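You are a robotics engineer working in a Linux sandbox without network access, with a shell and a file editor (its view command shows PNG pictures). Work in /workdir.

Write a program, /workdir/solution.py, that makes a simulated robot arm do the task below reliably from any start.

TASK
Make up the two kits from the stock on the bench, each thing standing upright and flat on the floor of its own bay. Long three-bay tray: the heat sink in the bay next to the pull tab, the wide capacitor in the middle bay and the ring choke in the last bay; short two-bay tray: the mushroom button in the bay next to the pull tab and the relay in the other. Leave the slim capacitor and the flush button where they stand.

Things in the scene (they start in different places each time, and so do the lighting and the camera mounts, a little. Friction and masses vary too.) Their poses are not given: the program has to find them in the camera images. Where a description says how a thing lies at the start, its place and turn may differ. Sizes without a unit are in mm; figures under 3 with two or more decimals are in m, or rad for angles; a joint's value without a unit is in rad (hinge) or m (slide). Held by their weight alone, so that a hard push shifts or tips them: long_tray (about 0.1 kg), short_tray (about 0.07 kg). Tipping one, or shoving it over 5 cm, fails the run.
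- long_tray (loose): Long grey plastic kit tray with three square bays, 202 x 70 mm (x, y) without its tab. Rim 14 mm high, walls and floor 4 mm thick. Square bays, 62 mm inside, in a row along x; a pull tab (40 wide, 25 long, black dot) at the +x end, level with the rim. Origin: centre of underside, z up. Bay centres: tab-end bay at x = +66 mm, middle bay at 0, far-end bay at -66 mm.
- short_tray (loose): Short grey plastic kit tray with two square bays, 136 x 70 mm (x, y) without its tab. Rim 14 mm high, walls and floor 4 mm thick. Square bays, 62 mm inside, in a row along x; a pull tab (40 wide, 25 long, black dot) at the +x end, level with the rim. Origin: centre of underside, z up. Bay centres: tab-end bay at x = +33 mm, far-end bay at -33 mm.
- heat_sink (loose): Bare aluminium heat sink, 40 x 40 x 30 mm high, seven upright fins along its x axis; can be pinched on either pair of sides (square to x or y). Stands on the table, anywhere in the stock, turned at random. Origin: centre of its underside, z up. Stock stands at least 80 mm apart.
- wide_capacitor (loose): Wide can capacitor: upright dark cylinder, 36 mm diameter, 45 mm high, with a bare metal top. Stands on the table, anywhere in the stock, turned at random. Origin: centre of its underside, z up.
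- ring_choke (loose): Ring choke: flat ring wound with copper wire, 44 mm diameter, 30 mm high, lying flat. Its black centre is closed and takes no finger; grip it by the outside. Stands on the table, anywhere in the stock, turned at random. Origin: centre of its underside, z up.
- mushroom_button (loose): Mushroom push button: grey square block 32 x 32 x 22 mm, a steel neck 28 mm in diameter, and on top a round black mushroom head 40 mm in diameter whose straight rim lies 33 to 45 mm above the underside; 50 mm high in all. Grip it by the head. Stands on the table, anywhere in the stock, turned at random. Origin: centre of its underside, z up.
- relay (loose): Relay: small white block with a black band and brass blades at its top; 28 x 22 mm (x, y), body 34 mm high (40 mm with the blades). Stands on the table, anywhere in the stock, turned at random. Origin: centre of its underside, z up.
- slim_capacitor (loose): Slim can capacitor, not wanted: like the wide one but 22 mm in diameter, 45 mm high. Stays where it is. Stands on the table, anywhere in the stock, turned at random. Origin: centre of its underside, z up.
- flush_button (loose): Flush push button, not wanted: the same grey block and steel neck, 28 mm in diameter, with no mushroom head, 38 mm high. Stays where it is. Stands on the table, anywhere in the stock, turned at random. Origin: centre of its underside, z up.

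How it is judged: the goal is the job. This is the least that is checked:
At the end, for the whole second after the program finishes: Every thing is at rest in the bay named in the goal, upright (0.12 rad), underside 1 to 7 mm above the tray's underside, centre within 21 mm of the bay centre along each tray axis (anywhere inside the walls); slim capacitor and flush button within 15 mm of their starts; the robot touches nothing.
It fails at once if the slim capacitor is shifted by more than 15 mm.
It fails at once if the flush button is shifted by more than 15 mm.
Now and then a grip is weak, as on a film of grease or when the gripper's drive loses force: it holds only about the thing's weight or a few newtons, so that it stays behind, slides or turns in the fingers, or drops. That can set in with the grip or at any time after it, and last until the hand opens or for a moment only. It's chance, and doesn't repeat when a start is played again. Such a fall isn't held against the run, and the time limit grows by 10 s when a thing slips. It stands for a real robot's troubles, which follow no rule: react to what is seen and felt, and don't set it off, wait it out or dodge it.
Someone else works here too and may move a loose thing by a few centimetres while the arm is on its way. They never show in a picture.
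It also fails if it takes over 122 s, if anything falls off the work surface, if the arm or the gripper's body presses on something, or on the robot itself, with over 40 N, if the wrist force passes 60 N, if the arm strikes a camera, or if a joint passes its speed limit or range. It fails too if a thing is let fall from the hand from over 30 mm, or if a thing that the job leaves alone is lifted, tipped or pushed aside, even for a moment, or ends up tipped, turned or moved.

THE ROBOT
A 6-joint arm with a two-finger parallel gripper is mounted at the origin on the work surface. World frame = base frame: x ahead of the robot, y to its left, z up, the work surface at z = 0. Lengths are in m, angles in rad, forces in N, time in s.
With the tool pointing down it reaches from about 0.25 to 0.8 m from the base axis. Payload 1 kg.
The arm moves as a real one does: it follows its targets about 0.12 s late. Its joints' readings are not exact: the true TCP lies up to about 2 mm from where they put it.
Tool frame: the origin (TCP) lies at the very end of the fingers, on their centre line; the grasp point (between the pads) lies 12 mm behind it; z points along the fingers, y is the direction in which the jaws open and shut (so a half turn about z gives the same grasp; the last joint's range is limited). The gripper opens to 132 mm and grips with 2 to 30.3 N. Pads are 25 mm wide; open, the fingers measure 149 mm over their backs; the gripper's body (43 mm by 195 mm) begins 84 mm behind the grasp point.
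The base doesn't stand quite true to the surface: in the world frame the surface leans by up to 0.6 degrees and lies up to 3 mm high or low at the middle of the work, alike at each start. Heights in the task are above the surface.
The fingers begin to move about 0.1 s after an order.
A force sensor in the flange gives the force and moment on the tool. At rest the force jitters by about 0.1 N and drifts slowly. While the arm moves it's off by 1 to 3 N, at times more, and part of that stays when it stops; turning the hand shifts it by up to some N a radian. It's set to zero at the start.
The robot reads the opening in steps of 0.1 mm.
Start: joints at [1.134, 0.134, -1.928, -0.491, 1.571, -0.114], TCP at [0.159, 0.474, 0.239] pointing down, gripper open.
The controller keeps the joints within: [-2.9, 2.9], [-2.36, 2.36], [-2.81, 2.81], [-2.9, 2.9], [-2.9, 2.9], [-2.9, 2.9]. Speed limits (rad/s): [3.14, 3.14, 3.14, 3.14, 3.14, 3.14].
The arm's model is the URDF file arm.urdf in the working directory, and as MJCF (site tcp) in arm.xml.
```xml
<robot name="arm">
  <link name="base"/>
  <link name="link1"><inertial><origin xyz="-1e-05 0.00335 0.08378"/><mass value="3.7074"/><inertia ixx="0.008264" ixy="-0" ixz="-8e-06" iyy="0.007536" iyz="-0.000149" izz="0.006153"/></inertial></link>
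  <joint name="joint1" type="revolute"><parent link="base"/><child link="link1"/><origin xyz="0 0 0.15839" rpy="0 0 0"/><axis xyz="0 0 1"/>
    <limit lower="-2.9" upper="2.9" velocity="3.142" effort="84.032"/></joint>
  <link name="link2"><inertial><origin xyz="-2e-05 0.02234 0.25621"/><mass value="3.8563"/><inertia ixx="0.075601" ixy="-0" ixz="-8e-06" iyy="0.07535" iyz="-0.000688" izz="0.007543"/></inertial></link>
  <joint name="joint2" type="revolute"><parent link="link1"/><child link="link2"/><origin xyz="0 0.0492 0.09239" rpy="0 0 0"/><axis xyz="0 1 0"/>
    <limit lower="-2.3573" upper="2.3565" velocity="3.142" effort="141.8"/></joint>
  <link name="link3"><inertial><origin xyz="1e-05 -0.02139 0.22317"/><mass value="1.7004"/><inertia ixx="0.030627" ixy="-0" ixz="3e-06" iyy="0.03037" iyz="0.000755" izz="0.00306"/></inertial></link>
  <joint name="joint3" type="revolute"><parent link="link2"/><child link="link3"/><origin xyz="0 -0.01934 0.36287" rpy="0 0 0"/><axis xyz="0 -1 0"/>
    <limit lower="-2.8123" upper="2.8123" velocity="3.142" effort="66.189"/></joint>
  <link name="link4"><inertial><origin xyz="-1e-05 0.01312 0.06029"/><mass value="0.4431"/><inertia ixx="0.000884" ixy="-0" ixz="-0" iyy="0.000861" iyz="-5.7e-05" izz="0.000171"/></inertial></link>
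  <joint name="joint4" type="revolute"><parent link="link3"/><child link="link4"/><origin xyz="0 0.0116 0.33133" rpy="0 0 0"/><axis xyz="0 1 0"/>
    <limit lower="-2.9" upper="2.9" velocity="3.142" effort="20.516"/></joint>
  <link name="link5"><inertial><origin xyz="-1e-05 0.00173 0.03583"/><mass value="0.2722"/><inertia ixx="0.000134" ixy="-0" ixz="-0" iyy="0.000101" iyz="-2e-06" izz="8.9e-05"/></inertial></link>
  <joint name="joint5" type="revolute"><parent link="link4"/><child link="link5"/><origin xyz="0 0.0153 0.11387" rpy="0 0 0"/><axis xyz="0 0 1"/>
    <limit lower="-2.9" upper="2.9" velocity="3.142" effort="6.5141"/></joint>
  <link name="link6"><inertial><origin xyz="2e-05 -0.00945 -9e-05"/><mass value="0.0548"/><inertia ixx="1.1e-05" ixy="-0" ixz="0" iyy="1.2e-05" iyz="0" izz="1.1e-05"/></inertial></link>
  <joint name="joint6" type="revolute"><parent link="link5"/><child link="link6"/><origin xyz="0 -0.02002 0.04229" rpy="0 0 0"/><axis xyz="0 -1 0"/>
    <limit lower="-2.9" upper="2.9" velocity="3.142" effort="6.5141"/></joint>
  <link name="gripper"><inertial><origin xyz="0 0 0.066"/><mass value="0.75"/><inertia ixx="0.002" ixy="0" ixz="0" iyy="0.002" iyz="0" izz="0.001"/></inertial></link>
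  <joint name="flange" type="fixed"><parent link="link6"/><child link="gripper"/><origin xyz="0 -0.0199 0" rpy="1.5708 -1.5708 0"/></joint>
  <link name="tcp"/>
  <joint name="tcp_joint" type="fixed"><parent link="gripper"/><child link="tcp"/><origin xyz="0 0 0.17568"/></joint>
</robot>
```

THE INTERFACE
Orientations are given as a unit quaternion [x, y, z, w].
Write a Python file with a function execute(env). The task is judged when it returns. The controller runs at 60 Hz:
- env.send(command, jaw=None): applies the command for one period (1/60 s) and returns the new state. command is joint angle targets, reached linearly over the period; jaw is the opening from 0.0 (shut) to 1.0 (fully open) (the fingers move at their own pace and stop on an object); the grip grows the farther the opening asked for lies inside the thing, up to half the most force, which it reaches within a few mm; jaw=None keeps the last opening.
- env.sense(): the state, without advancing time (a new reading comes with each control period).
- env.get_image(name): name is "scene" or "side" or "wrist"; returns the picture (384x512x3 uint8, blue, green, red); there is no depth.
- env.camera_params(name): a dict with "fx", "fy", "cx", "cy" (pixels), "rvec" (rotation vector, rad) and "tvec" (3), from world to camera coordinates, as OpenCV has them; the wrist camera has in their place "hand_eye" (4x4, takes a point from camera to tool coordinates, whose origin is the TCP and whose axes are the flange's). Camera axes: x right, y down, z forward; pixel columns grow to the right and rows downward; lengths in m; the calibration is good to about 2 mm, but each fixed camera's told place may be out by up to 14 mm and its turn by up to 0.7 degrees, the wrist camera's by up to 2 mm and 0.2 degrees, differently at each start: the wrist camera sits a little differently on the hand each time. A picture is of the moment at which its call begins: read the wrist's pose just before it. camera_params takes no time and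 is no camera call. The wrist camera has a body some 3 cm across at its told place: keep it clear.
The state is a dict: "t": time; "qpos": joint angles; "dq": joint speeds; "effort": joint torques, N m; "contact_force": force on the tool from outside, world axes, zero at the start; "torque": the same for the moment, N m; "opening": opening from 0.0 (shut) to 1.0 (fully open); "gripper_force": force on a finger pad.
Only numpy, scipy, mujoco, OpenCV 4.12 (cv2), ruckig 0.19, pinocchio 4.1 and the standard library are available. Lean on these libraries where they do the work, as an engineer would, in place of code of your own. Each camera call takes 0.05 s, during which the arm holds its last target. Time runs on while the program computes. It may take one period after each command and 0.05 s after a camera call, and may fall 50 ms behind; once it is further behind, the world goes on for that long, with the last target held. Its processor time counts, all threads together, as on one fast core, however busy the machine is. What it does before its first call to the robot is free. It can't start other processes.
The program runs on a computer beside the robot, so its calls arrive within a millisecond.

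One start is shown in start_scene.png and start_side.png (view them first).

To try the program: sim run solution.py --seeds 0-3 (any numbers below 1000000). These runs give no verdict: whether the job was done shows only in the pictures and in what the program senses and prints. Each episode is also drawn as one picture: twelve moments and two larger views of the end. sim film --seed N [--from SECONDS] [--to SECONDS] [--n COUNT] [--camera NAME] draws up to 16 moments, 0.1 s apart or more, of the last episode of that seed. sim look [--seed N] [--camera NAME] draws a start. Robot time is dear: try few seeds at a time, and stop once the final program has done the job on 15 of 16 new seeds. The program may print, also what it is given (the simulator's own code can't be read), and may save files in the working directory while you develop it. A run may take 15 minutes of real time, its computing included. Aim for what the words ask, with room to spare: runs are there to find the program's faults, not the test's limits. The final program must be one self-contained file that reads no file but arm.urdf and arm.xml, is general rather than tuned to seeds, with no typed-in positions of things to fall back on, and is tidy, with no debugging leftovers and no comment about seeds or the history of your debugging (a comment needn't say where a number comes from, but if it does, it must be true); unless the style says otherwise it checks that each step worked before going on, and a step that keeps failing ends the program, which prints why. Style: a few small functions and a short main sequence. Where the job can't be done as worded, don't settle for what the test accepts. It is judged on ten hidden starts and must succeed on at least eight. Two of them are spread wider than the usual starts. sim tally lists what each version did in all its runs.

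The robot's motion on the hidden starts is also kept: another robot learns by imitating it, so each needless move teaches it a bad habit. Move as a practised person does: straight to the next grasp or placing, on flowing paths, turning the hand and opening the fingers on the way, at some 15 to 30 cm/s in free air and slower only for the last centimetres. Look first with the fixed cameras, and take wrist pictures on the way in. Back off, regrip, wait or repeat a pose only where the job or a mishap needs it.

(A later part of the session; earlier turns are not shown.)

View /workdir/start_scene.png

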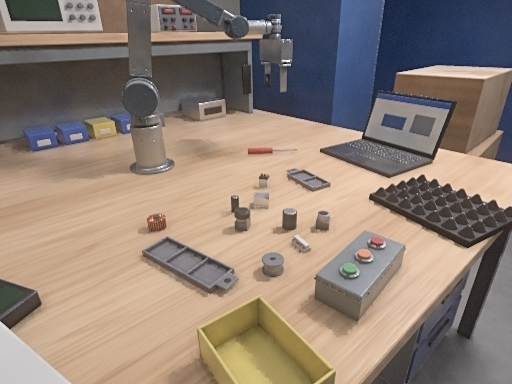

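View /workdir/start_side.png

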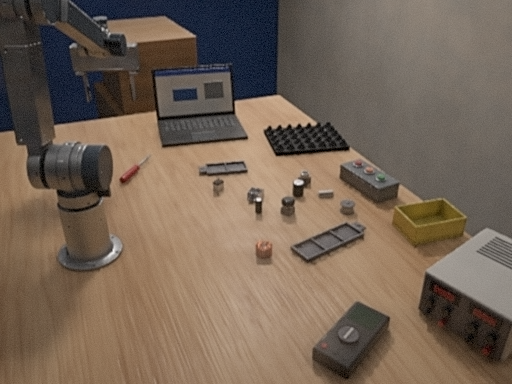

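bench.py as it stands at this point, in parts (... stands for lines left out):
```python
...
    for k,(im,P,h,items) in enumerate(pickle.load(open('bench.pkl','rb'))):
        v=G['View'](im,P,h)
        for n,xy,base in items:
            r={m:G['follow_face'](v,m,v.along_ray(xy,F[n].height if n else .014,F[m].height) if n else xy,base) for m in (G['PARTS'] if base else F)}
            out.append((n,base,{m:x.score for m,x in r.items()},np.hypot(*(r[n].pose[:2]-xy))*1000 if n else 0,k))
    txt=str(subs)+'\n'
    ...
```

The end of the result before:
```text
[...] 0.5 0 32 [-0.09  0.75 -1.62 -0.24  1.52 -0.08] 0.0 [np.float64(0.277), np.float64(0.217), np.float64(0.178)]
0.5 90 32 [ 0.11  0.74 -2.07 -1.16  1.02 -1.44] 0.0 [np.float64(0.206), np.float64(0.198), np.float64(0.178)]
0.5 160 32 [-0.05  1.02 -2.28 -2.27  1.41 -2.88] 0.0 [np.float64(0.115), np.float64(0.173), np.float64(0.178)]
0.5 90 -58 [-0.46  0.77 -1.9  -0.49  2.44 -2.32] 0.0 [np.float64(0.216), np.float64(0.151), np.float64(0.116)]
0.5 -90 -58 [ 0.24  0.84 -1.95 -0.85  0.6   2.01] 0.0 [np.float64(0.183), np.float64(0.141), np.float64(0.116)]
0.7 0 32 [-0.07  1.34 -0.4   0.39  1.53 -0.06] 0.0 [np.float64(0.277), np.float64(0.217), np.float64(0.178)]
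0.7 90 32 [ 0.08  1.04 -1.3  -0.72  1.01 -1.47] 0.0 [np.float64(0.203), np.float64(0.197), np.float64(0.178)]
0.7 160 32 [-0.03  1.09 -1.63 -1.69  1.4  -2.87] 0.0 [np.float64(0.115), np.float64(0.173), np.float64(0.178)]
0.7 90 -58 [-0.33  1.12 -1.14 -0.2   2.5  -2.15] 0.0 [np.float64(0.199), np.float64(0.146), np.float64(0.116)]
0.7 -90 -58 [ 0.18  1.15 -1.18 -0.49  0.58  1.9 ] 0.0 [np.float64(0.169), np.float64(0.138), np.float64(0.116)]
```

```bash
cd /workdir; cp solution.py old1.py; cat > solution.py <<'E'
"""Make up two kits from the stock on the bench.

The fixed cameras give the trays and the rough layout of the stock. On the way to each grasp and
placing, the wrist camera names and locates things by matching small painted models of them.
Parts are set down by touch and then checked by sight; a dropped part is found again and, if it
has fallen over, stood up.
"""
import os
import time
from collections import Counter, deque, namedtuple
from contextlib import suppress
from functools import cache
from itertools import product

os.environ.setdefault("OPENBLAS_NUM_THREADS", "1")

import cv2
import numpy as np
import pinocchio as pin
import ruckig
from numpy.lib.stride_tricks import sliding_window_view

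cv2.setNumThreads(1)

# ---------------------------------------------------------------- the job

# bay: its centre along the tray's x. width: across the jaws. grip: fingertips above the underside.
# sides: the turn from one grasp to the next (0 if the part is round).
# falls: the ways it may lie after a drop, as (pitch, spin about its own axis) in degrees.
Part = namedtuple("Part", "tray bay width grip sides falls")
PARTS = {
    "heat_sink": Part("long_tray", 0.066, 0.040, 0.014, np.pi / 2, [(90, 0), (90, 90), (180, 0)]),
    "wide_capacitor": Part("long_tray", 0.0, 0.036, 0.017, 0, [(90, 0), (180, 0)]),
    "ring_choke": Part("long_tray", -0.066, 0.044, 0.014, 0, [(90, 0)]),
    "mushroom_button": Part("short_tray", 0.033, 0.040, 0.028, 0, [(83, 0)]),
    "relay": Part("short_tray", -0.033, 0.022, 0.014, np.pi, [(90, 0), (90, 90)]),
}
TRAY_HALF_LENGTH = {"long_tray": 0.101, "short_tray": 0.068}
TRAY_HALF_WIDTH, RIM, FLOOR, BAY_HALF = 0.035, 0.014, 0.004, 0.031

# height of the top face; radii of the whole thing, of the matched window and of the face's core;
# the turn after which the thing looks the same, and in how many steps that turn is tried.
Face = namedtuple("Face", "height radius window core period steps")
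FACES = {
    "heat_sink": Face(0.030, 0.028, 0.027, 0.018, np.pi, 45),
    "wide_capacitor": Face(0.045, 0.018, 0.020, 0.0125, np.pi / 2, 12),
    "ring_choke": Face(0.029, 0.022, 0.023, 0.014, np.pi / 12, 4),
    "mushroom_button": Face(0.048, 0.023, 0.023, 0.0125, np.pi / 2, 4),
    "relay": Face(0.034, 0.018, 0.018, 0.0125, np.pi, 36),
    "slim_capacitor": Face(0.045, 0.011, 0.013, 0.010, np.pi / 2, 6),
    "flush_button": Face(0.038, 0.023, 0.015, 0.014, 0, 1),
    "spool": Face(0.030, 0.023, 0.024, 0.0125, 0, 1),
    "terminal_strip": Face(0.017, 0.027, 0.026, 0.009, np.pi, 24),
}
STOCK_TOP = 0.038       # a middling height of the top faces, for things not yet named
CLEAR = 0.066           # whatever moves sideways above this height clears stock and kits
REACH = (0.25, 0.78)
LEAN = np.array([0.0023, -0.0057])      # the surface's rise per metre of x and y, measured by touch

DT = 1 / 60
JAW_SPAN, FINGER, PAD, PAD_DEPTH = 0.132, 0.0085, 0.025, 0.012
TRAVEL_SPEED, RISE_SPEED, SINK_SPEED, CREEP_SPEED = 0.27, 0.22, 0.18, 0.025
ATTEMPTS = 7

# pose: (x, y, yaw). fall: None if upright, else one of the part's falls, its top towards yaw.
Sighting = namedtuple("Sighting", "score name pose fall", defaults=(None,))


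class Failure(Exception):
    """A step keeps failing."""


def complain(text):
    print(text)
    return False


def turn(angle):
    c, s = np.cos(angle), np.sin(angle)
    return np.array([[c, -s], [s, c]])


def distance(a, b):
    return np.hypot(a[0] - b[0], a[1] - b[1])


def bearing(xy):
    return np.arctan2(xy[1], xy[0])


def nearest_turn(angle, period, to):
    return angle + period * np.round((to - angle) / period)


def local(pose, xy):
    """Points in the frame of a pose (x, y, yaw)."""
    return (xy - pose[:2]) @ turn(pose[2])


def surface(xy):
    return LEAN @ (xy - (np.mean(REACH), 0))


def grid(cell, half):
    """The (x, y) offsets of the cells of a grid that reaches `half` cells each way."""
    return np.dstack(np.meshgrid(*[np.arange(-n, n + 1) * cell for n in np.broadcast_to(half, 2)]))


# ---------------------------------------------------------------- pictures

class View:
    """A picture as maps of log shade, tint (0 grey, 1 wood, 2 copper), visibility and yellowness."""

    def __init__(self, image, projection, hidden=()):
        self.projection = projection
        self.eye = -np.linalg.solve(projection[:, :3], projection[:, 3])
        blue, green, red = cv2.split(cv2.log(image.astype("f4") + 4))
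        coarse = (red - blue)[::8, ::8]
        typical = np.median(coarse[coarse > 0.15])
        is_wood = (abs(coarse / typical - 1) < 0.45).astype("f4")
        wood = ((cv2.GaussianBlur(coarse * is_wood, (0, 0), 4) + 0.02 * typical)
                / (cv2.GaussianBlur(is_wood, (0, 0), 4) + 0.02))
        tint = np.clip((red - blue) / cv2.resize(wood, red.shape[::-1]), 0, 2.2)
        visible = np.zeros_like(tint)
        visible[1:-1, 1:-1] = 1
        for corners in hidden:
            pixels = corners @ projection[:, :3].T + projection[:, 3]
            cv2.fillConvexPoly(visible, cv2.convexHull((pixels[:, :2] / pixels[:, 2:]).astype("i4")), 0)
        self.maps = cv2.merge([green, tint, visible, green - blue])

    def plan(self, xy, height, cell, half, yaw=0.0):
        """The maps on a level plane above the surface, seen from above, `half` cells each way from xy."""
        half, axes = np.broadcast_to(half, 2), turn(yaw) * cell
        to_world = np.vstack([np.c_[axes, xy - axes @ half], [0, 0, surface(xy) + height], [0, 0, 1]])
        return cv2.warpPerspective(self.maps, self.projection @ to_world, 2 * half + 1,
                                   flags=cv2.INTER_LINEAR | cv2.WARP_INVERSE_MAP, borderMode=cv2.BORDER_REPLICATE)

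    def shows(self, xy, margin, height=STOCK_TOP):
        return self.plan(xy, height, margin / 4, 4)[..., 2].mean() > 0.9

    def along_ray(self, xy, height, new_height):
        return self.eye[:2] + (xy - self.eye[:2]) * (self.eye[2] - new_height) / (self.eye[2] - height)


def intrinsics(params):
    return np.array([[params["fx"], 0, params["cx"]], [0, params["fy"], params["cy"]], [0, 0, 1]])


def fixed_view(env, name):
    params = env.camera_params(name)
    extrinsics = np.c_[cv2.Rodrigues(np.array(params["rvec"]))[0], params["tvec"]]
    return View(env.get_image(name), intrinsics(params) @ extrinsics)


@cache
def work_area(cell):
    """The cell positions of a grid over the work area, and which of them are in reach."""
    points = grid(cell, int(0.6 / cell)) + (np.mean(REACH), 0)
    radius = np.linalg.norm(points, axis=2)
    return points, (radius > REACH[0]) & (radius < REACH[1])


def overview(view, height, cell):
    return view.plan(np.array([np.mean(REACH), 0]), height, cell, int(0.6 / cell))


def greyness(maps):
    """1 on grey, -1 on wood, 0 on copper and where the view is blocked."""
    return np.interp(maps[..., 1], (0.22, 0.88, 1.25, 1.4), (1, -1, -1, 0)).astype("f4") * maps[..., 2]


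def is_copper(maps):
    return (maps[..., 1] > 1.45) & (maps[..., 3] > 0.15) & (maps[..., 3] < 0.5)


def find_spots(view):
    """Places where something small that is not wood stands, the plainest first."""
    (points, in_reach), maps = work_area(0.004), overview(view, STOCK_TOP, 0.004)
    odd = np.clip(abs(maps[..., 1] - 1) * 1.5 - 0.25, 0, 1) * maps[..., 2]
    near, around = cv2.GaussianBlur(odd, (0, 0), 2), cv2.blur(odd, (31, 31))
    peaks = (near == cv2.dilate(near, np.ones((11, 11)))) & (near > 0.17) & (around < 0.55) & in_reach
    spots = []
    for xy in points[peaks][np.argsort(-near[peaks])]:
        if all(distance(xy, other) > 0.02 for other in spots):
            spots.append(xy)
    return spots


def find_copper(views, middle):
    """Where around `middle` the fixed cameras agree on seeing the most copper, or None."""
    points, in_reach = work_area(0.004)
    votes = in_reach * np.exp(-np.sum((points - middle) ** 2, axis=2) / 0.35 ** 2)
    for view in views:
        votes *= cv2.GaussianBlur(is_copper(overview(view, 0.02, 0.004)).astype("f4"), (0, 0), 7)
    return points[np.unravel_index(votes.argmax(), votes.shape)] if votes.max() > 0.002 else None


# ---------------------------------------------------------------- models of the things

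CELL, SEARCH, SLOPE_STEP = 0.0015, 7, 0.2
Template = namedtuple("Template", "patterns yaws cores window core")


def prism(lower, upper, low, high, top, sides):
    """A convex solid as facets (corners, colour); sizes in mm, colours as (shade, tint)."""
    count = len(lower)
    lower, upper = np.c_[lower, np.full(count, low)], np.c_[upper, np.full(count, high)]
    walls = [(np.array([lower[i - 1], lower[i], upper[i], upper[i - 1]]), sides[i % len(sides)])
             for i in range(count)]
    return [*walls, (lower[::-1], sides[0]), (upper, top)]


def block(length, width, low, high, top, *sides, at=(0, 0)):
    outline = np.array([(1, 1), (-1, 1), (-1, -1), (1, -1)]) * (length / 2, width / 2) + at
    return prism(outline, outline, low, high, top, sides or [top])


def drum(radius, low, high, top, *sides, top_radius=None, facets=16):
    angles = np.arange(facets) * 2 * np.pi / facets
    circle = np.c_[np.cos(angles), np.sin(angles)]
    return prism(circle * radius, circle * (top_radius or radius), low, high, top, sides or [top])


def upright_looks(name):
    """The ways a thing can look, each a list of solids. Side walls take on the tint of the wood."""
    black, grey, steel, copper = (0.35, 0.2), (0.55, 0.3), (1.15, 0), (0.85, 2)
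    if name == "heat_sink":
        return [[block(40, 40, 0, 5, (0.45, 0), (0.7, 0.9)),
                 *[block(40, 2.5, 5, 30, (1.25, 0), (0.9, 0.8), (0.55, 0.2), at=(0, 6.27 * i)) for i in range(-3, 4)]]]
    if name.endswith("capacitor"):
        radius = FACES[name].radius * 1000
        return [[drum(radius - 0.3, 0, 44.5, black, (0.3, 0.9)), drum(radius - 2.4, 44.5, 44.8, steel),
                 *[block(*size, 44.8, 45, grey) for size in ((1.55 * radius, 0.8), (0.8, 1.55 * radius))]]]
    if name == "ring_choke":
        spoke = np.array([(22, 1.1), (8.5, 0.7), (8.5, -0.7), (22, -1.1)])
        spokes = [spoke @ turn(i * np.pi / 12) for i in range(24)]
        return [[drum(21.5, 0, 28, (0.4, 2), (0.65, 2), (0.4, 2), facets=48), drum(8.5, 28, 28.5, black),
                 *[prism(outline, outline, 28, 29, copper, [copper]) for outline in spokes]]]
    if name == "mushroom_button":
        return [[block(32, 32, 0, 22, grey, (0.5, 0.8)), drum(14, 22, 33, steel, (0.5, 0.8)),
                 drum(20, 33, 45, black, (0.27, 0.9)), drum(20, 45, 50, (glare, 0.1), (0.27, 0.5), top_radius=15.5)]
                for glare in (0.3, 0.5, 0.9)]
    if name == "relay":
        return [[block(28, 22, 0, 29, grey, (0.85, 0.8)), block(28.8, 22.8, 29, 34, black, (0.25, 0.7)),
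                 block(27.4, 21.4, 34, 34.1, lid),
                 *[block(5, 1.3, 34.1, 40, (0.95, 1.4), flank, at=at) for at in product((-9, 0, 9), (-6, 6))]]
                for lid, flank in (((1.3, 0.2), (0.8, 1.2)), (black, (0.25, 0.8)))]
    if name == "flush_button":
        return [[drum(18, 0, 22, grey), drum(14, 22, 37.5, steel, (0.7, 0.8)), drum(11, 37.5, 38, (0.45, 0.1))]]
    if name == "spool":
        return [[drum(21.7, 0, 3, grey), drum(21.7, 27, 29.5, (0.85, 0), grey), drum(6, 29.5, 30, (0.5, 0.1))]]
    return [[block(48, 18, 0, 11, (0.85, 1), (0.65, 0.9)), block(48, 10.6, 11, 17, (1.25, 0.2), (0.8, 0.8))]]


def relit(corners, colour):
    """A side wall that has come to face upwards is brighter and loses the wood's tint."""
    normal = np.cross(corners[1] - corners[0], corners[2] - corners[1])
    faces_up = normal[2] > 0.6 * np.linalg.norm(normal)
    return (corners, (1.45 * colour[0], 0.1) if faces_up and colour[1] < 1 else colour)


@cache
def model(name, fall):
    """A thing resting upright or fallen: its looks, its own z axis, and its overall size in metres."""
    if not fall:
        return upright_looks(name), np.array([0, 0, 1]), None
    rotation = pin.rpy.rpyToMatrix(0, np.radians(fall[0]), 0) @ pin.rpy.rpyToMatrix(0, 0, np.radians(fall[1]))
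    solids = upright_looks(name)[0]
    points = np.vstack([corners for solid in solids for corners, _ in solid]) @ rotation.T
    low, high = points.min(axis=0), points.max(axis=0)
    origin = np.r_[(low + high)[:2] / 2, low[2]]
    look = [[relit(corners @ rotation.T - origin, colour) for corners, colour in solid] for solid in solids]
    return [look], rotation[:, 2], (high - low) / 1000


def face_of(name, fall):
    if not fall:
        return FACES[name]
    length, width, height = model(name, fall)[2]
    radius = np.hypot(length, width) / 2
    return Face(0.85 * height, radius, radius + 0.003, 0.6 * radius, 2 * np.pi, 48)


def paint(solids, axis, yaw, slope, height, half, ground):
    """How solids stacked along `axis` look in a plan at `height`; the sight runs out by `slope` as it goes down."""
    sight = np.r_[slope @ turn(yaw), -1]
    project = np.vstack([turn(yaw).T, slope]) * 3 / (CELL * 1000)

    def far_to_near(solid):
        centre = solid[-1][0].mean(axis=0)
        return round(-np.sign(axis @ sight) * (centre @ axis), 3), -centre @ sight

    maps = np.full((3 * (2 * half + 1),) * 2 + (2,), (np.log(ground[0]), ground[1]), "f4")
    for solid in sorted(solids, key=far_to_near):
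        for corners, (shade, tint) in solid:
            pixels = (corners - (0, 0, height * 1000)) @ project + 3 * half + 1
            (ax, ay), (bx, by), (cx, cy) = pixels[:3].tolist()
            if (bx - ax) * (cy - by) > (by - ay) * (cx - bx):       # it faces the camera
                cv2.fillConvexPoly(maps, (pixels * 16).astype("i4"), (np.log(shade), tint), shift=4)
    return cv2.resize(maps, None, fx=1 / 3, fy=1 / 3, interpolation=cv2.INTER_AREA)


def band_pass(maps):
    return 0.2 * np.tanh((cv2.GaussianBlur(maps, (0, 0), 0.55) - cv2.GaussianBlur(maps, (0, 0), 3.5)) / 0.2)


@cache
def template_of(name, fall, in_tray, slope):
    face, (looks, axis, _) = face_of(name, fall), model(name, fall)
    half = int(face.window / CELL)
    radius = np.linalg.norm(grid(CELL, half), axis=2)
    window, core = radius <= face.window, radius <= face.core
    patterns, yaws, cores = [], [], []
    for yaw, solids in product(np.arange(face.steps) * face.period / face.steps, looks):
        maps = paint(solids, axis, yaw, np.array(slope), face.height, half + 6, (0.6, 0) if in_tray else (1, 1))
        pattern = band_pass(maps)[6:-6, 6:-6] * window[..., None]
        cores.append(pattern[core, 0])
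        patterns.append(pattern.reshape(-1, 2) / (np.linalg.norm(pattern, axis=(0, 1)) + 0.1))
        yaws.append(yaw)
    return Template(np.array(patterns).T.copy(), yaws, cores, window, core)


SLOPES = [(SLOPE_STEP * i, SLOPE_STEP * j) for i, j in product(range(-3, 4), repeat=2) if np.hypot(i, j) < 3.7]


def prepare_templates():
    for name, slope in product(FACES, SLOPES):
        for in_tray in (False, True) if name in PARTS else (False,):
            template_of(name, None, in_tray, slope)


def match(view, name, xy, fall=None, in_tray=False):
    """The best fit of a thing within a centimetre of xy."""
    height = face_of(name, fall).height + FLOOR * in_tray
    slope = (xy - view.eye[:2]) / (view.eye[2] - height)
    template = template_of(name, fall, in_tray, SLOPES[np.linalg.norm(SLOPES - slope, axis=1).argmin()])
    size, inner = len(template.window), np.s_[3:-3, 3:-3]
    maps = view.plan(xy, height, CELL, size // 2 + SEARCH + 3)
    visible = cv2.erode(maps[..., 2], np.ones((3, 3)))[inner]
    detail = band_pass(maps[..., :2].copy())[inner] * visible[..., None]
    scores = 0
    for channel, weight in enumerate((0.3, 0.7) if name == "ring_choke" else (0.67, 0.33)):
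        patch = detail[..., channel].copy()
        energy = cv2.matchTemplate(patch ** 2 + 2e-4, template.window.astype("f4"), cv2.TM_CCORR)
        windows = sliding_window_view(patch, (size, size)).reshape(energy.size, -1)
        scores = scores + weight * (windows @ template.patterns[channel]) / np.sqrt(energy).reshape(-1, 1)
    position, look = np.unravel_index(scores.argmax(), scores.shape)
    row, column = divmod(position, 2 * SEARCH + 1)
    found = np.s_[row:row + size, column:column + size]
    if name == "ring_choke":
        likeness = 1.3 * np.mean(is_copper(maps[inner][found])[template.core if fall else template.window])
    else:
        spread = np.cov(detail[found][template.core, 0], template.cores[look])
        likeness = (2 * spread[0, 1] + 0.005) / (np.trace(spread) + 0.005)
    score = scores[position, look] * (0.5 + 0.5 * likeness) * visible[found][template.window].mean()
    offset = (np.array([column, row]) - SEARCH) * CELL
    return Sighting(score, name, np.r_[xy + offset, template.yaws[look]], fall)


def follow(view, name, xy, fall=None, in_tray=False):
    """As match, but follows the fit for up to three centimetres."""
    for _ in range(3):
        seen = match(view, name, xy, fall, in_tray)
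        if abs(seen.pose[:2] - xy).max() < 0.007:
            break
        xy = seen.pose[:2]
    return seen


def identify(view, spot, fallen):
    """What stands at a spot, or lies there if it is one of the parts that may have fallen."""
    fits = [match(view, name, view.along_ray(spot, STOCK_TOP, face.height)) for name, face in FACES.items()]
    best = max(fits, key=lambda fit: fit.score)
    fits = [follow(view, best.name, best.pose[:2])]
    if fits[0].score < 0.62:
        fits += [follow(view, name, spot, fall) for name in fallen for fall in PARTS[name].falls]
    return max(fits, key=lambda fit: fit.score)


# ---------------------------------------------------------------- trays

def tray_depth(name, points):
    """How far points, in the tray's frame, lie inside its outline (negative outside)."""
    half, u, v = TRAY_HALF_LENGTH[name], points[..., 0], abs(points[..., 1])
    return np.maximum(np.minimum(half - abs(u), TRAY_HALF_WIDTH - v), np.minimum(0.025 - abs(u - half), 0.020 - v))


def outline_template(name, points, cell):
    """Positive just inside the tray's outline and negative just outside."""
    depth = tray_depth(name, points)
    weight = np.maximum(np.exp(-(depth / (3 * cell)) ** 2), 0.15 * (depth > 0))
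    template = np.clip(1.5 * depth / cell, -1, 1) * weight
    return (template / abs(template).sum()).astype("f4")


def wall_template(name, points):
    """Positive on the walls that cross the tray and negative beside them."""
    walls = np.arange(0.002 - TRAY_HALF_LENGTH[name], TRAY_HALF_LENGTH[name], 0.066)
    across = ((points[..., :1] - walls) / 0.006) ** 2
    template = np.sum((1 - across) * np.exp(-across / 2), axis=2) * (abs(points[..., 1]) < 0.026)
    return (template / abs(template).sum()).astype("f4")


def search_tray(view, name, pose, span, turns, cell):
    """The best fit of a tray near a pose; where the picture can't tell, the pose stays.

    Agreement counts only beyond 60 % of the visible outline, so that a fit gains little by merely
    bringing more of the tray into view.
    """
    half, shift = (np.array([TRAY_HALF_LENGTH[name] + 0.04, 0.05]) / cell).astype(int), int(span / cell)
    points, offsets = grid(cell, half), grid(cell, shift)
    outline, walls = outline_template(name, points, cell), wall_template(name, points)
    inertia = 0.8 * np.linalg.norm(offsets, axis=2)
    fits = []
    for change in np.radians(turns):
        yaw = pose[2] + change
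        maps = view.plan(pose[:2], RIM, cell, half + shift, yaw)
        grey = greyness(maps)
        edges = np.minimum(abs(np.gradient(maps[..., 0], axis=1)) / cell / 60, 1) * (grey > 0)
        score = (cv2.matchTemplate(grey, outline, cv2.TM_CCORR) - inertia - 0.05 * abs(change)
                 - 0.6 * cv2.matchTemplate(maps[..., 2].copy(), abs(outline), cv2.TM_CCORR)
                 + 0.45 * cv2.matchTemplate(edges.astype("f4"), walls, cv2.TM_CCORR))
        at = np.unravel_index(score.argmax(), score.shape)
        fits.append(Sighting(score[at], name, np.r_[pose[:2] + turn(yaw) @ offsets[at], yaw]))
    return max(fits, key=lambda fit: fit.score)


def survey_trays(views):
    """Rough poses of both trays, from fixed cameras that may disagree by centimetres."""
    cell = 0.007
    points, in_reach = work_area(cell)
    plans = [greyness(overview(view, RIM, cell)) for view in views]
    slack = cv2.getStructuringElement(cv2.MORPH_ELLIPSE, (9, 9))
    yaws, scores, trays = np.radians(np.arange(0, 360, 7.5)), {}, {}
    for name in TRAY_HALF_LENGTH:
        kernels = [outline_template(name, grid(cell, 20) @ turn(yaw), cell) for yaw in yaws]
        scores[name] = in_reach * np.array([
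            sum(cv2.blur(cv2.dilate(cv2.filter2D(plan, -1, kernel), slack), (3, 3)) for plan in plans)
            for kernel in kernels])
    while scores:
        name = max(scores, key=lambda key: scores[key].max())
        score = scores.pop(name)
        if score.max() < 0.45:
            raise Failure(f"the fixed cameras show no {name}")
        step, row, column = np.unravel_index(score.argmax(), score.shape)
        fits = [[search_tray(view, name, np.r_[points[row, column], yaw], 0.06, range(-8, 9, 2), 0.003)
                 for view in views] for yaw in (yaws[step], yaws[step] + np.pi)]
        best = max(fits, key=lambda pair: sum(fit.score for fit in pair))
        trays[name] = np.mean([fit.pose for fit in best], axis=0)
        for other in scores.values():
            other *= tray_depth(name, local(trays[name], points)) < -0.05
    return trays


def fit_tray(view, name, pose):
    """A tray's pose from a wrist picture, turned round if the tab plainly is at the other end."""
    rough = search_tray(view, name, pose, 0.075, range(-18, 19, 3), 0.003)
    fine = search_tray(view, name, rough.pose, 0.006, range(-2, 3), 0.0015)
    to_tab = turn(fine.pose[2]) @ (TRAY_HALF_LENGTH[name] + 0.014, 0)
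    tab, other_end = (greyness(view.plan(fine.pose[:2] + way, RIM, 0.002, 3)).mean() for way in (to_tab, -to_tab))
    return fine._replace(pose=fine.pose + (0, 0, np.pi)) if tab < -0.5 and other_end > 0.5 else fine


# ---------------------------------------------------------------- what is where

class Bench:
    """The latest knowledge of the trays and the stock."""

    def __init__(self, env):
        views = [fixed_view(env, name) for name in ("scene", "side")]
        self.trays = survey_trays(views)
        self.things = {}        # name: Sighting
        self.seen_at = {}       # name: time of the last wrist picture that showed it
        self.unnamed = []       # spots in the last wrist picture that match no model
        self.astray = set()     # parts that got out of hand and may have fallen over
        self.set_down = set()   # parts felt to land in their bays and not seen since
        self.seated = set()     # parts seen standing in their bays
        self.middle = np.mean([pose[:2] for pose in self.trays.values()], axis=0)
        self.unvisited = self.stock_spots(views[0])     # places the wrist camera has yet to see
        copper = find_copper(views, self.middle)
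        if copper is not None:
            self.things["ring_choke"] = Sighting(0, "ring_choke", np.r_[copper, 0])

    def tray_at(self, xy, margin=0.0):
        return next((name for name, pose in self.trays.items()
                     if tray_depth(name, local(pose, xy)) > -margin), None)

    def stock_spots(self, view):
        return [xy for xy in find_spots(view)
                if distance(xy, self.middle) < 0.42 and not self.tray_at(view.along_ray(xy, STOCK_TOP, RIM), 0.008)]

    def bay(self, name):
        """The pose of the bay a part belongs in."""
        tray = self.trays[PARTS[name].tray]
        return np.r_[tray[:2] + turn(tray[2]) @ (PARTS[name].bay, 0), tray[2]]

    def ground(self, xy):
        return surface(xy) + FLOOR * bool(self.tray_at(xy))

    def room(self, name, points):
        """For each point, the gap to the nearest thing other than the named part."""
        seen = self.things.get(name)
        discs = [(other.pose[:2], face_of(other.name, other.fall).radius)
                 for other in self.things.values() if other is not seen]
        discs += [(self.bay(other)[:2], FACES[other].radius) for other in self.seated | self.set_down]
        discs += [(xy, 0.02) for xy in self.unnamed if not seen or distance(xy, seen.pose) > 0.03]
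        gaps = [np.linalg.norm(points - centre, axis=-1) - radius for centre, radius in discs]
        gaps += [0.008 - tray_depth(tray, local(pose, points)) for tray, pose in self.trays.items()
                 if not seen or tray != self.tray_at(seen.pose[:2])]
        return np.min(gaps, axis=0)

    def note(self, seen, now):
        """Record a sighting, unless a better one says that it is something else or elsewhere."""
        old = self.things.get(seen.name)
        rivals = [other for other in self.things.values()
                  if other is not old and distance(other.pose, seen.pose) < 0.02]
        if old and (distance(old.pose, seen.pose) > 0.08 or self.seen_at.get(seen.name) == now):
            rivals.append(old)
        if all(seen.score > rival.score for rival in rivals):
            for rival in rivals:
                del self.things[rival.name]
            self.things[seen.name], self.seen_at[seen.name] = seen, now
            self.set_down.discard(seen.name)

    def read_tray(self, view, name, now):
        pose = self.trays[name]
        if view.plan(pose[:2], RIM, TRAY_HALF_LENGTH[name] / 9, (11, 3), pose[2])[..., 2].mean() > 0.15:
            yield
            seen = fit_tray(view, name, pose)
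            if seen.score > 0.075:
                self.trays[name], self.seen_at[name] = seen.pose, now

    def read_bays(self, view, now):
        """Look for set-down parts in their own bays, and for stray parts in every free bay."""
        for name, owner in product(self.astray | self.set_down, PARTS):
            bay, expected = self.bay(owner), name == owner and name in self.set_down
            free = not (self.seated | self.set_down) & {name, owner}
            if (expected or free) and view.shows(bay[:2], 0.013, FACES[name].height):
                yield
                falls = PARTS[name].falls if name in self.astray else []
                seen = max((follow(view, name, bay[:2], fall, True) for fall in [None, *falls]),
                           key=lambda fit: fit.score - 0.08 * bool(fit.fall))
                play = BAY_HALF - PARTS[name].width / 2 + (0.003 if expected else -0.002)
                home = name == owner and not seen.fall and abs(local(bay, seen.pose[:2])).max() < play
                if seen.score > (0.28 if expected and home else 0.5 if seen.fall else 0.4):
                    self.note(seen, now)
                    if home:
                        self.seated.add(name)
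                        self.astray.discard(name)
                        self.things.pop(name, None)

    def read_stock(self, view, now):
        spots, unnamed = self.stock_spots(view), []
        for spot in spots:
            yield
            seen = identify(view, spot, self.astray)
            old = self.things.get(seen.name)
            needed = 0.33 if old and distance(old.pose, seen.pose) < 0.01 else 0.43
            if seen.score > needed and seen.name not in self.seated and not self.tray_at(seen.pose[:2], 0.005):
                self.note(seen, now)
            else:
                unnamed.append(spot)
        self.unnamed = unnamed
        self.unvisited = [xy for xy in self.unvisited if self.tray_at(xy) or not view.shows(xy, 0.04)]
        for name, old in list(self.things.items()):     # forget things whose place is plainly empty
            xy = old.pose[:2]
            if (old.score and not self.tray_at(xy, 0.04) and view.shows(xy, 0.035)
                    and all(distance(xy, spot) > 0.03 for spot in spots)):
                del self.things[name]

    def read(self, view, now):
        """Take in a wrist picture, yielding between the pieces of work."""
        for name in self.trays:
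            yield from self.read_tray(view, name, now)
        yield from self.read_bays(view, now)
        yield from self.read_stock(view, now)


# ---------------------------------------------------------------- the arm

class Axes:
    """Jerk-limited motion of a group of coordinates whose goal may change at any time."""

    def __init__(self, acceleration, jerk):
        size = len(jerk)
        self.solver, self.path = ruckig.Ruckig(size), ruckig.Trajectory(size)
        self.input = ruckig.InputParameter(size)
        self.input.max_acceleration, self.input.max_jerk = acceleration, jerk

    @property
    def position(self):
        return np.array(self.input.current_position)

    def plan(self, goal, speed, glide=0.0):
        """Plan to stop at the goal or, given `glide`, just to settle to that velocity."""
        wish = self.input
        wish.control_interface = ruckig.ControlInterface.Velocity if glide else ruckig.ControlInterface.Position
        wish.target_position, wish.max_velocity, wish.target_velocity = list(goal), list(speed), [glide] * len(goal)
        for synchronization in (ruckig.Synchronization.Phase, ruckig.Synchronization.No):
            wish.synchronization = synchronization
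            with suppress(ruckig.RuckigError):      # it can't synchronise vanishingly small moves
                self.solver.calculate(wish, self.path)
                return self.path
        raise Failure("no path could be planned")

    def advance(self, seconds):
        now = self.input
        now.current_position, now.current_velocity, now.current_acceleration = (
            np.round(self.path.at_time(seconds), 10).tolist())

    def reset(self, position):
        self.input.current_position = list(position)
        self.input.current_velocity = self.input.current_acceleration = [0.0] * len(position)


# The TCP goes to xy and z, the hand to yaw and to `tilt` about its jaw axis. It moves sideways only
# above `clear`, rises towards `cruise` on the way, and sinks the last `creep` of the way slowly.
# On the way down it halts at an upward push of `limit`.
Course = namedtuple("Course", "xy z yaw clear cruise tilt creep limit", defaults=(0.0, 0.0, np.inf))


class Arm:
    """Moves the hand along its course in rounded up-over-down arcs."""

    def __init__(self, env):
        self.env = env
        self.model = pin.buildModelFromUrdf("arm.urdf")
        self.data, self.frame = self.model.createData(), self.model.getFrameId("tcp")
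        self.camera = env.camera_params("wrist")
        self.state = env.sense()
        self.joints = np.array(self.state["qpos"])
        self.opening = self.width
        self.level = Axes([0.9, 0.9, 4.0, 3.0], [6.0, 6.0, 24.0, 15.0])     # x, y, yaw, tilt
        self.height = Axes([0.9], [7.0])
        self.pushes = deque([0.0], maxlen=24)
        self.touched = False
        self.looked_at, self.owed = -np.inf, 0.0
        self.halt()

    now = property(lambda self: self.state["t"])
    width = property(lambda self: self.state["opening"] * JAW_SPAN)
    xy = property(lambda self: self.level.position[:2])     # xy, z and yaw are as commanded
    z = property(lambda self: self.height.position[0])
    yaw = property(lambda self: self.level.position[2])

    def tool(self, joints=None):
        """The tool's pose for some joint angles, by default the measured ones."""
        pin.framesForwardKinematics(self.model, self.data, np.array(self.state["qpos"] if joints is None else joints))
        return self.data.oMf[self.frame].copy()

    def above_goal(self, tolerance=0.007):
        course, angles = self.course, self.level.position[2:]
        return distance(course.xy, self.xy) < tolerance and abs(angles - (course.yaw, course.tilt)).max() < 20 * tolerance

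    def arrived(self):
        return self.above_goal(0.0015) and abs(self.z - self.course.z) < 0.0015

    def halt(self):
        """Stay where the hand is now."""
        tool = self.tool()
        _, tilt, yaw = pin.rpy.matrixToRpy(tool.rotation)
        *xy, z = tool.translation
        self.heading = np.r_[xy, nearest_turn(yaw, 2 * np.pi, self.joints[0] - self.joints[5]), tilt]
        self.level.reset(self.heading)
        self.height.reset([z])
        self.course = Course(np.array(xy), z, self.heading[2], 0, z, tilt)

    def rise(self, z):
        """Go straight up."""
        self.course = Course(self.xy, z, self.yaw, 0, z, self.level.position[3])

    def plan_height(self):
        goal, creep = self.course.z, self.course.creep
        if creep and self.z > goal + 0.003:
            braking = self.height.plan([goal], [SINK_SPEED], glide=-CREEP_SPEED)
            if braking.at_time(braking.duration)[0][0] < goal + creep:
                return braking
        return self.height.plan([goal], [RISE_SPEED if goal > self.z else SINK_SPEED])

    def plan(self):
        """Start sideways just before the rise clears the stock, and down just before the sideways move ends."""
        course, close = self.course, self.above_goal()
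        free = (close or self.z > course.clear
                or self.height.plan([course.cruise], [RISE_SPEED]).at_time(0.22)[0][0] > course.clear)
        if free:
            self.heading = np.r_[course.xy, course.yaw, course.tilt]
        way = abs(self.heading[:2] - self.xy) + 0.01
        spin = 0.9 if course.tilt or abs(self.level.position[3]) > 0.05 else 1.5
        duration = self.level.plan(self.heading, np.r_[TRAVEL_SPEED * way / np.hypot(*way), spin, 0.8]).duration
        on_arrival = self.plan_height().at_time(max(duration - 0.24, 0))[0][0]
        if not close and (not free or on_arrival < max(course.clear, course.z + 0.001)):
            early = not free or duration > 0.55
            self.height.plan([course.cruise if early else max(self.z, course.clear + 0.002)], [RISE_SPEED])

    def solve(self):
        """Bring the joint targets to the commanded pose."""
        x, y, yaw, tilt = self.level.position
        target = pin.SE3(pin.rpy.rpyToMatrix(np.pi, tilt, yaw), np.array([x, y, self.z]))
        for _ in range(3):
            error = pin.log6(self.tool(self.joints).actInv(target)).vector
            jacobian = pin.computeFrameJacobian(self.model, self.data, self.joints, self.frame)
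            self.joints = self.joints + np.linalg.solve(jacobian.T @ jacobian + 1e-5 * np.eye(6), jacobian.T @ error)
        if np.any(abs(self.joints) > self.model.upperPositionLimit - 0.02) or self.joints[2] > -0.2:
            raise Failure("the arm can't reach the pose it needs")

    def tick(self, lead=0.0):
        """Follow the course for one control period."""
        self.plan()
        for axes in (self.level, self.height):
            axes.advance(DT + lead + self.owed)
        self.owed = lead
        self.solve()
        self.state = self.env.send(self.joints, float(np.clip(self.opening / JAW_SPAN, 0, 1)))
        self.pushes.append(self.state["contact_force"][2])
        if (self.z < self.course.clear and self.above_goal()
                and self.pushes[-1] > np.median(self.pushes) + self.course.limit):
            self.touched = True
            self.halt()

    def until(self, done, seconds):
        """Follow the course until done() or the time is up; tells which."""
        end = self.now + seconds
        while not done() and self.now < end:
            self.tick()
        return done()

    def go(self, course):
        """Follow a course to its end; tells whether the hand touched something on the way down."""
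        self.course, self.touched = course, False
        self.until(self.arrived, 8)
        return self.touched

    def work(self, pieces):
        """Run through a generator's work, keeping the arm moving in between."""
        deadline = time.process_time() + 0.025
        for _ in pieces:
            if time.process_time() > deadline:
                self.tick()
                deadline = time.process_time() + 0.006

    def look(self, held=None):
        """A wrist picture on the move, with the hand and what it holds masked out."""
        self.tick(lead=0.025)   # the camera holds the target for 0.05 s: make up half before, half after
        tool, half = self.tool(), self.width / 2
        image = self.env.get_image("wrist")
        self.state = self.env.sense()
        self.looked_at = self.now
        boxes = [box for side in (-1, 1) for box in (
            ((-0.015, 0.015), (side * (half - 0.002), side * (half + 0.012)), (0.003, -0.1)),
            ((-0.02, 0.02), (side * half, side * 0.1), (-0.085, -0.1)))]
        if held:
            radius, depth = min(FACES[held].radius, 0.022) + 0.001, PARTS[held].grip
            boxes.append(((-radius, radius), (-radius, radius), (depth, depth - FACES[held].height)))
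        hidden = [np.array(list(product(*box))) @ tool.rotation.T + tool.translation for box in boxes]
        camera = np.linalg.inv(tool.homogeneous @ np.array(self.camera["hand_eye"]))
        return View(image, intrinsics(self.camera) @ camera[:3], hidden)


# ---------------------------------------------------------------- steps

def glance(arm, bench, held=None):
    view = arm.look(held)
    arm.work(bench.read(view, arm.now))


def next_picture(arm, interval):
    """Move on until the next picture is due and the fingers are out of its way, or the course ends."""
    def due():
        unblocked = arm.tool().translation[2] > CLEAR - 0.015 or arm.above_goal() and arm.course.z < arm.z
        return arm.now > arm.looked_at + interval and unblocked

    arm.until(lambda: due() or arm.arrived(), 1)


def steady(old, new):
    """Keep an aim that only jitters."""
    return old if distance(old, new) < 0.0025 else new


def bay_yaw(bench, name):
    """The hand's yaw that opens the jaws across the tray, with the camera away from the base."""
    bay = bench.bay(name)
    return nearest_turn(bay[2], np.pi, bearing(bay))


def finger_room(bench, name, xy, yaw, opening):
    corners = np.array([(x * PAD / 2, side * (opening / 2 + y * FINGER))
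                        for x, y, side in product((-1, 0, 1), (0, 1), (-1, 1))])
    return bench.room(name, xy + corners @ turn(yaw).T).min()


def choose_grasp(bench, name, yaw_now):
    """The yaw and opening that keep the fingers clear of neighbours with little turning."""
    part, pose, final = PARTS[name], bench.things[name].pose, bay_yaw(bench, name)
    if part.sides:
        yaws = nearest_turn(pose[2], part.sides, final) + part.sides * np.array([-1, 0, 1])
    else:
        yaws = np.r_[yaw_now, final + np.radians(np.arange(-90, 91, 15))]
    grasps = [(yaw, part.width + 2 * gap) for yaw in yaws for gap in (0.012, 0.007) if abs(yaw - bearing(pose)) < 2.6]

    def cost(grasp):
        yaw, opening = grasp
        cramp = max(0.009 - finger_room(bench, name, pose[:2], yaw, opening), 0)
        return 500 * cramp - 50 * opening + abs(yaw - yaw_now) + 0.8 * abs(yaw - final)

    return min(grasps, key=cost)


def reach(arm, bench, name):
    """Bring the open fingers down round an upright part, watching it all the way."""
    xy, yaw, cruise = bench.things[name].pose[:2], bay_yaw(bench, name), max(arm.z, 0.125)
    end, arm.touched = arm.now + 9, False
    while name in bench.things and not bench.things[name].fall and not arm.touched and arm.now < end:
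        xy = steady(xy, bench.things[name].pose[:2])
        yaw, opening = choose_grasp(bench, name, yaw)
        if arm.z > CLEAR - 0.01:
            arm.opening = opening
        in_sight = arm.now - bench.seen_at.get(name, -np.inf) < 0.8
        z = bench.ground(xy) + PARTS[name].grip if in_sight or distance(xy, arm.xy) > 0.08 else CLEAR + 0.015
        arm.course = Course(xy, z, yaw, CLEAR, cruise, limit=6)
        next_picture(arm, 0.28 if distance(xy, arm.xy) < 0.14 else 0.42)
        arrived = arm.arrived() and not arm.touched
        glance(arm, bench)
        if arrived and name in bench.things:
            if arm.now - bench.seen_at.get(name, -np.inf) > 0.8:
                del bench.things[name]
            elif in_sight and distance(bench.things[name].pose, arm.xy) < 0.005:
                return True
    return complain(f"the fingers met something on the way down to the {name}" if arm.touched
                    else f"the {name} does not stand where it seemed to")


def grip(arm, name, width):
    """Close the jaws and check by their opening that the part is between them."""
    arm.opening = width - 0.012
    arm.until(lambda: arm.state["gripper_force"] > 10, 0.6)
    return (-0.003 < arm.width - width < 0.008
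            or complain(f"the jaws closed to {arm.width * 1000:.0f} mm on the {name}"))


def carry(arm, bench, name, in_hand):
    """Take the held part to its bay until it touches down; gives how far above the floor, or None if lost."""
    part, xy = PARTS[name], arm.xy
    clear, end, arm.touched = CLEAR + part.grip, arm.now + 8, False
    while arm.width > part.width - 0.005:
        yaw = bay_yaw(bench, name)
        xy = steady(xy, bench.bay(name)[:2] - turn(yaw) @ (in_hand, 0))
        floor = surface(xy) + FLOOR + part.grip
        if arm.touched or arm.z < floor - 0.005 and distance(xy, arm.xy) < 0.007:
            return arm.z - floor
        if arm.now > end:
            raise Failure(f"can't make out the {part.tray} to put the {name} in")
        if part.tray in bench.seen_at or distance(xy, arm.xy) > 0.04:
            arm.course = Course(xy, floor - 0.006, yaw, clear, clear + 0.01, creep=0.012, limit=3.5)
        else:
            arm.course = Course(xy, 0.2, yaw, clear, 0.2)
        interval = 0.25 if distance(xy, arm.xy) < 0.14 else 0.45
        if arm.now > arm.looked_at + interval and arm.z > floor + 0.035:
            glance(arm, bench, held=name)
        else:
            arm.tick()
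    return None


def place(arm, bench, name):
    """Set the held part down in its bay; if it lands high, lift it, look again and try once more."""
    in_hand = local(np.r_[arm.xy, arm.yaw], bench.things.pop(name).pose[:2])[0]
    bench.astray.discard(name)
    height = carry(arm, bench, name, in_hand)
    if height is not None and height > 0.006:
        print(f"the {name} touched down {height * 1000:.0f} mm early")
        bench.astray.add(name)
        arm.rise(arm.z + 0.07)
        arm.until(arm.arrived, 1.5)
        glance(arm, bench, held=name)
        height = carry(arm, bench, name, in_hand)
    return height is not None or complain(f"the {name} slipped out of the fingers")


def let_go(arm, width, rise_to=0.11):
    """Open the fingers and, once they are off the part, start to rise."""
    arm.opening = width + 0.022
    arm.until(lambda: arm.state["gripper_force"] < 0.5, 0.6)
    arm.rise(max(arm.z, rise_to))


def look_for_stray(arm, bench, name):
    """Look over the place where a part left the hand, from higher and higher until it shows."""
    xy = arm.xy
    bench.things.pop(name, None)
    bench.astray.add(name)
    for z in (0.11, 0.17, 0.26):
        arm.go(Course(xy, z, np.clip(arm.yaw, -1.5, 1.5), CLEAR, z))
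        glance(arm, bench)
        if name in bench.things or name in bench.seated:
            return


def kit(arm, bench, name):
    """Take one upright part to its bay."""
    if reach(arm, bench, name):
        placed = grip(arm, name, PARTS[name].width) and place(arm, bench, name)
        let_go(arm, PARTS[name].width)
        if placed:
            bench.set_down.add(name)
        else:
            look_for_stray(arm, bench, name)


def free_place(bench, name, near):
    """Where, and with which yaw, a part can be stood down by a hand that leans far over to one side."""
    points = work_area(0.025)[0].reshape(-1, 2)
    points = [xy for xy in points if 0.36 < np.hypot(*xy) < 0.62 and distance(xy, bench.middle) < 0.27]
    under_hand = np.array([(0, 0), (-0.035, 0), *product((-0.07, -0.12), (-0.08, -0.04, 0, 0.04, 0.08))])
    options = [(xy, bearing(xy) + side * np.pi / 2) for xy in points for side in (-1, 1)]

    def merit(option):
        xy, yaw = option
        room = bench.room(name, xy + under_hand @ turn(yaw).T)
        return (20 * min(room[:2].min(), 0.055) + 4 * min(room[2:].min(), 0.02)
                - 0.3 * distance(xy, near) - 0.02 * abs(yaw - near[2]))

    return max(options, key=merit)


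def stand_up(arm, bench, name):
    """Give a fallen part a quarter turn: grip it with the hand leaning one way, set it down leaning the other."""
    def grasp_yaw(seen):
        period = 2 * np.pi if seen.fall[0] < 180 else PARTS[name].sides or 0.3
        yaw = nearest_turn(seen.pose[2], period, bearing(seen.pose))
        return np.clip(yaw, bearing(seen.pose) - 2.7, bearing(seen.pose) + 2.7)

    def fingertips(xy, z, yaw, tilt):
        return xy - turn(yaw) @ (PAD_DEPTH * np.sin(tilt), 0), z - PAD_DEPTH * np.cos(tilt), yaw

    seen = bench.things[name]
    arm.go(Course(seen.pose[:2], 0.11, grasp_yaw(seen), CLEAR, 0.125))
    glance(arm, bench)
    seen = bench.things.get(name)
    if not seen or bench.seen_at[name] < arm.looked_at:
        return bench.things.pop(name, None)
    if not seen.fall or abs(grasp_yaw(seen) - arm.yaw) > 0.6:
        return None
    length, width, height = model(name, seen.fall)[2]
    lever, yaw, tilt = max(0.022, length - 0.013), grasp_yaw(seen), np.radians(24)
    xy = seen.pose[:2] + turn(yaw) @ (lever - length / 2, 0)
    opening = width + (0.02 if finger_room(bench, name, xy, yaw, width + 0.02) > 0.006 else 0.012)
    if finger_room(bench, name, xy, yaw, opening) < -0.006:
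        raise Failure(f"the fallen {name} lies too close to something else to be gripped")
    arm.opening = opening
    z = bench.ground(xy) + max(height / 2, 0.03 if bench.tray_at(xy, 0.035) else 0.021)
    touched = arm.go(Course(*fingertips(xy, z, yaw, tilt), CLEAR + 0.01, 0.11, tilt, creep=0.015, limit=6))
    if not touched and grip(arm, name, width):
        (xy, yaw), tilt = free_place(bench, name, np.r_[xy, yaw]), np.radians(-58)
        arm.go(Course(*fingertips(xy, surface(xy) + lever - 0.004, yaw, tilt), 0.105, 0.115, tilt, 0.018, 3.5))
    let_go(arm, width - 0.004)
    arm.until(lambda: arm.z > CLEAR + 0.02, 1)
    return look_for_stray(arm, bench, name)


def search(arm, bench):
    """Head for a place that the wrist camera has yet to see, and take a picture on the way."""
    target = min(bench.unvisited, key=lambda xy: distance(xy, arm.xy) + 2 * distance(xy, bench.middle))
    arm.course = Course(target, 0.15, np.clip(arm.course.yaw, -0.8, 0.8), CLEAR, 0.15)
    next_picture(arm, 0.3)
    if arm.arrived():
        bench.unvisited = [xy for xy in bench.unvisited if xy is not target]
    glance(arm, bench)


def next_part(arm, bench):
    """The nearest part still to be placed, looking for one if none is known; None when all are in."""
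    rounds = 0
    while missing := [name for name in PARTS if name not in bench.seated]:
        known = [name for name in missing if name in bench.things]
        if known:
            return min(known, key=lambda name: distance(bench.things[name].pose, arm.xy))
        if rounds == 0 and set(missing) == bench.set_down:
            bench.unvisited = []
        if not bench.unvisited:
            rounds += 1
            if rounds > 3:
                raise Failure(f"can't find the {', '.join(missing)}")
            if rounds > 1:
                bench.astray |= set(missing)
                bench.set_down.clear()
            bench.unvisited = [bench.bay(name)[:2] for name in bench.set_down] or [
                *bench.stock_spots(fixed_view(arm.env, "scene")), *[bench.bay(name)[:2] for name in missing]]
        search(arm, bench)
    return None


def execute(env):
    prepare_templates()
    try:
        bench = Bench(env)
        arm, tries = Arm(env), Counter()
        while name := next_part(arm, bench):
            tries[name] += 1
            if tries[name] > ATTEMPTS:
                raise Failure(f"the {name} could not be put in its bay in {ATTEMPTS} tries")
            if bench.things[name].fall:
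                stand_up(arm, bench, name)
            else:
                kit(arm, bench, name)
        arm.rise(max(arm.z, 0.11))
        arm.until(arm.arrived, 1)
        print("both kits are made up")
    except Failure as failure:
        print(f"stopped: {failure}")
E
python3 - <<'E'
s=open('dbg.py').read()
s=s.replace("'let_go','find_fallen','stand_up'","'follow_bay','stand_up','look_for_stray','free_place'")
s=s.replace("    if os.path","""    F=G['follow']
    def fo(v,n,xy,fall=None,in_tray=False):
        r=F(v,n,xy,fall,in_tray)
        if in_tray:ev.append((T(),('inbay',[],r,list((r.pose[:2]-xy)*1000))))
        return r
    G['follow']=fo
    C=G['carry']
    def ca(arm,b,n,h):
        r=C(arm,b,n,h);ev.append((T(),('touch',n,arm.touched,r)));tl.append('%s:%s'%(n[:4],None if r is None else round(r*1000,1)));return r
    G['carry']=ca;tl=[]
    if os.path""")
s=s.replace("    builtins.print('log',key)","    builtins.print('log',key,*tl)\n    import cv2\n    for p in e.pics:p[2]=cv2.imencode('.png',p[2])[1]")
s=s.replace("import numpy as np","import numpy as np\nG['prepare_templates']()")
open('dbg.py','w').write(s)
s=open('an.py').read()
s=s.replace("def R(k):return pickle.load(open('data/r_%s.pkl'%k,'rb'))","""def R(k):
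    d=pickle.load(open('data/r_%s.pkl'%k,'rb'))
    for p in d['pics']:
        if p[2].ndim<3:p[2]=cv2.imdecode(p[2],1)
    return d
def sheet(L,f='v1.png'):
    o=[]
    for k,ts in L:
        d=R(k)
        for t in ts:
            p=min(d['pics'],key=lambda p:abs(p[1]['t']-t));im=p[2].copy();cv2.putText(im,'%s %.2f z%.3f'%(k,p[1]['t'],fk(p[1]['qpos'])[2]),(5,15),0,.5,(0,255,255));o.append(im)
    cv2.imwrite(f,tile(o,4))""")
s=s.replace("('identify','fit_tray') and e[2]:r=e[2];print('%s:%.2f(%d,%d,%d)'%(r[1][:5],r[0],*(r[2]*[1000,1000,57.3]).round()),end=' ')","('identify','fit_tray','inbay') and e[2]:r=e[2];print('%s%s:%.2f(%d,%d,%d)%s'%('B-'*(e[0]=='inbay'),r[1][:5],r[0],*(r[2]*[1000,1000,57.3]).round(),r[3] if len(r)>3 and r[3] else ''),end=' ')")
open('an.py','w').write(s)
s=open('bench.py').read()
s=s.replace("G['follow_face'](v,m,v.along_ray(xy,F[n].height if n else .014,F[m].height) if n else xy,base)","G['follow'](v,m,v.along_ray(xy,F[n].height if n else .014,F[m].height) if n else xy,None,bool(base))")
open('bench.py','w').write(s)
E
rm data/r_52657.pkl; python3 -c "
from bench import *
print(run([]))"; python3 - <<'E'
from an import *
import solution as s,time
for k,n,ts in[(2910,'mushroom_button',(17.06,)),(2910,'wide_capacitor',(19.79,24.32,24.89,28.46)),(97784,'ring_choke',(5.42,5.92)),(97784,'relay',(17.71,21.93,29.02))]:
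    d=R(k)
    for t in ts:
        p=min(d['pics'],key=lambda p:abs(p[1]['t']-t));v=s.View(*p[2:5]);t0=time.time()
        print(n,t,[(r.name[:5],round(float(r.score),2),r.fall,(r.pose*[1000,1000,57.3]).astype(int).tolist()) for r in[s.identify(v,x,[n]) for x in s.find_spots(v)] if r.score>.3],round(time.time()-t0,2))
E
```

```text
[]
    heat_sin n= 80 pos [0.48 0.62 0.7 ] margin [0.16 0.29 0.41] neg 0 [0. 0.] err [1.5  3.35]
    wide_cap n= 70 pos [0.53 0.63 0.74] margin [0.04 0.09 0.2 ] neg 0 [0. 0.] err [1.5  2.12]
    ring_cho n= 39 pos [0.39 0.42 0.48] margin [0.15 0.19 0.28] neg 0 [0. 0.] err [1.5  3.35]
    mushroom n= 70 pos [0.44 0.5  0.58] margin [0.06 0.11 0.19] neg 0 [0. 0.] err [1.5  3.35]
    relay    n= 67 pos [0.49 0.52 0.63] margin [0.21 0.28 0.36] neg 1 [0.36 0.36] err [1.5  3.35]
    slim_cap n= 66 pos [0.57 0.64 0.68] margin [0.26 0.35 0.45] neg 0 [0. 0.] err [1.5 3. ]
    flush_bu n= 69 pos [0.74 0.77 0.81] margin [0.44 0.47 0.56] neg 0 [0. 0.] err [1.5 3. ]
    spool    n= 73 pos [0.54 0.63 0.76] margin [0.25 0.3  0.42] neg 0 [0. 0.] err [1.5  3.35]
    terminal n= 55 pos [0.38 0.45 0.55] margin [0.04 0.14 0.25] neg 0 [0. 0.] err [1.5  3.35]
bay heat_sin n= 23 pos [0.33 0.37 0.48] margin [-0.03  0.04  0.24] neg 138 [0.15 0.18] err [ 3.35 14.09]
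bay wide_cap n=  8 pos [0.48 0.48 0.57] margin [0.15 0.15 0.18] neg 153 [0.19 0.48] err [3.35 5.18]
bay ring_cho n= 11 pos [0.46 0.5  0.55] margin [0.24 0.29 0.35] neg 150 [0.09 0.14] err [3.35 5.89]
bay mushroom n= 15 pos [0.33 0.37 0.43] margin [0.02 0.07 0.14] neg 146 [0.21 0.43] err [3.   4.32]
bay relay    n= 14 pos [0.36 0.38 0.64] margin [0.2  0.2  0.51] neg 147 [0.34 0.39] err [ 2.12 10.5 ]

mushroom_button 17.06 [('mushr', 0.41, None, [724, 9, 0]), ('wide_', 0.6, None, [636, 18, 30]), ('flush', 0.42, None, [580, 109, 0])] 1.25
wide_capacitor 19.79 [('wide_', 0.72, (180, 0), [542, -106, 45]), ('heat_', 0.59, None, [634, -93, 60]), ('termi', 0.62, None, [600, -181, 52])] 0.78
wide_capacitor 24.32 [('heat_', 0.61, None, [567, -334, 104]), ('heat_', 0.47, None, [548, -336, 104]), ('wide_', 0.63, (180, 0), [542, -105, 45]), ('termi', 0.61, None, [602, -181, 52])] 0.39
wide_capacitor 24.89 [('wide_', 0.43, (180, 0), [545, -105, 7]), ('slim_', 0.71, None, [567, -44, 15]), ('termi', 0.57, None, [603, -182, 52])] 0.12
wide_capacitor 28.46 [('wide_', 0.54, (180, 0), [544, -112, 7]), ('slim_', 0.73, None, [567, -44, 15]), ('termi', 0.66, None, [603, -180, 52])] 0.17
ring_choke 5.42 [] 0.51
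ring_choke 5.92 [('termi', 0.39, None, [488, 328, 82]), ('wide_', 0.77, None, [445, 172, 0])] 0.74
relay 17.71 [('heat_', 0.71, None, [639, 12, 44]), ('relay', 0.69, (90, 90), [571, 63, 345]), ('termi', 0.63, None, [574, -111, 142])] 0.42
relay 21.93 [('spool', 0.62, None, [677, 160, 0]), ('relay', 0.58, (90, 90), [572, 65, 345])] 0.5
relay 29.02 [('relay', 0.57, (90, 90), [571, 64, 345])] 0.13
```

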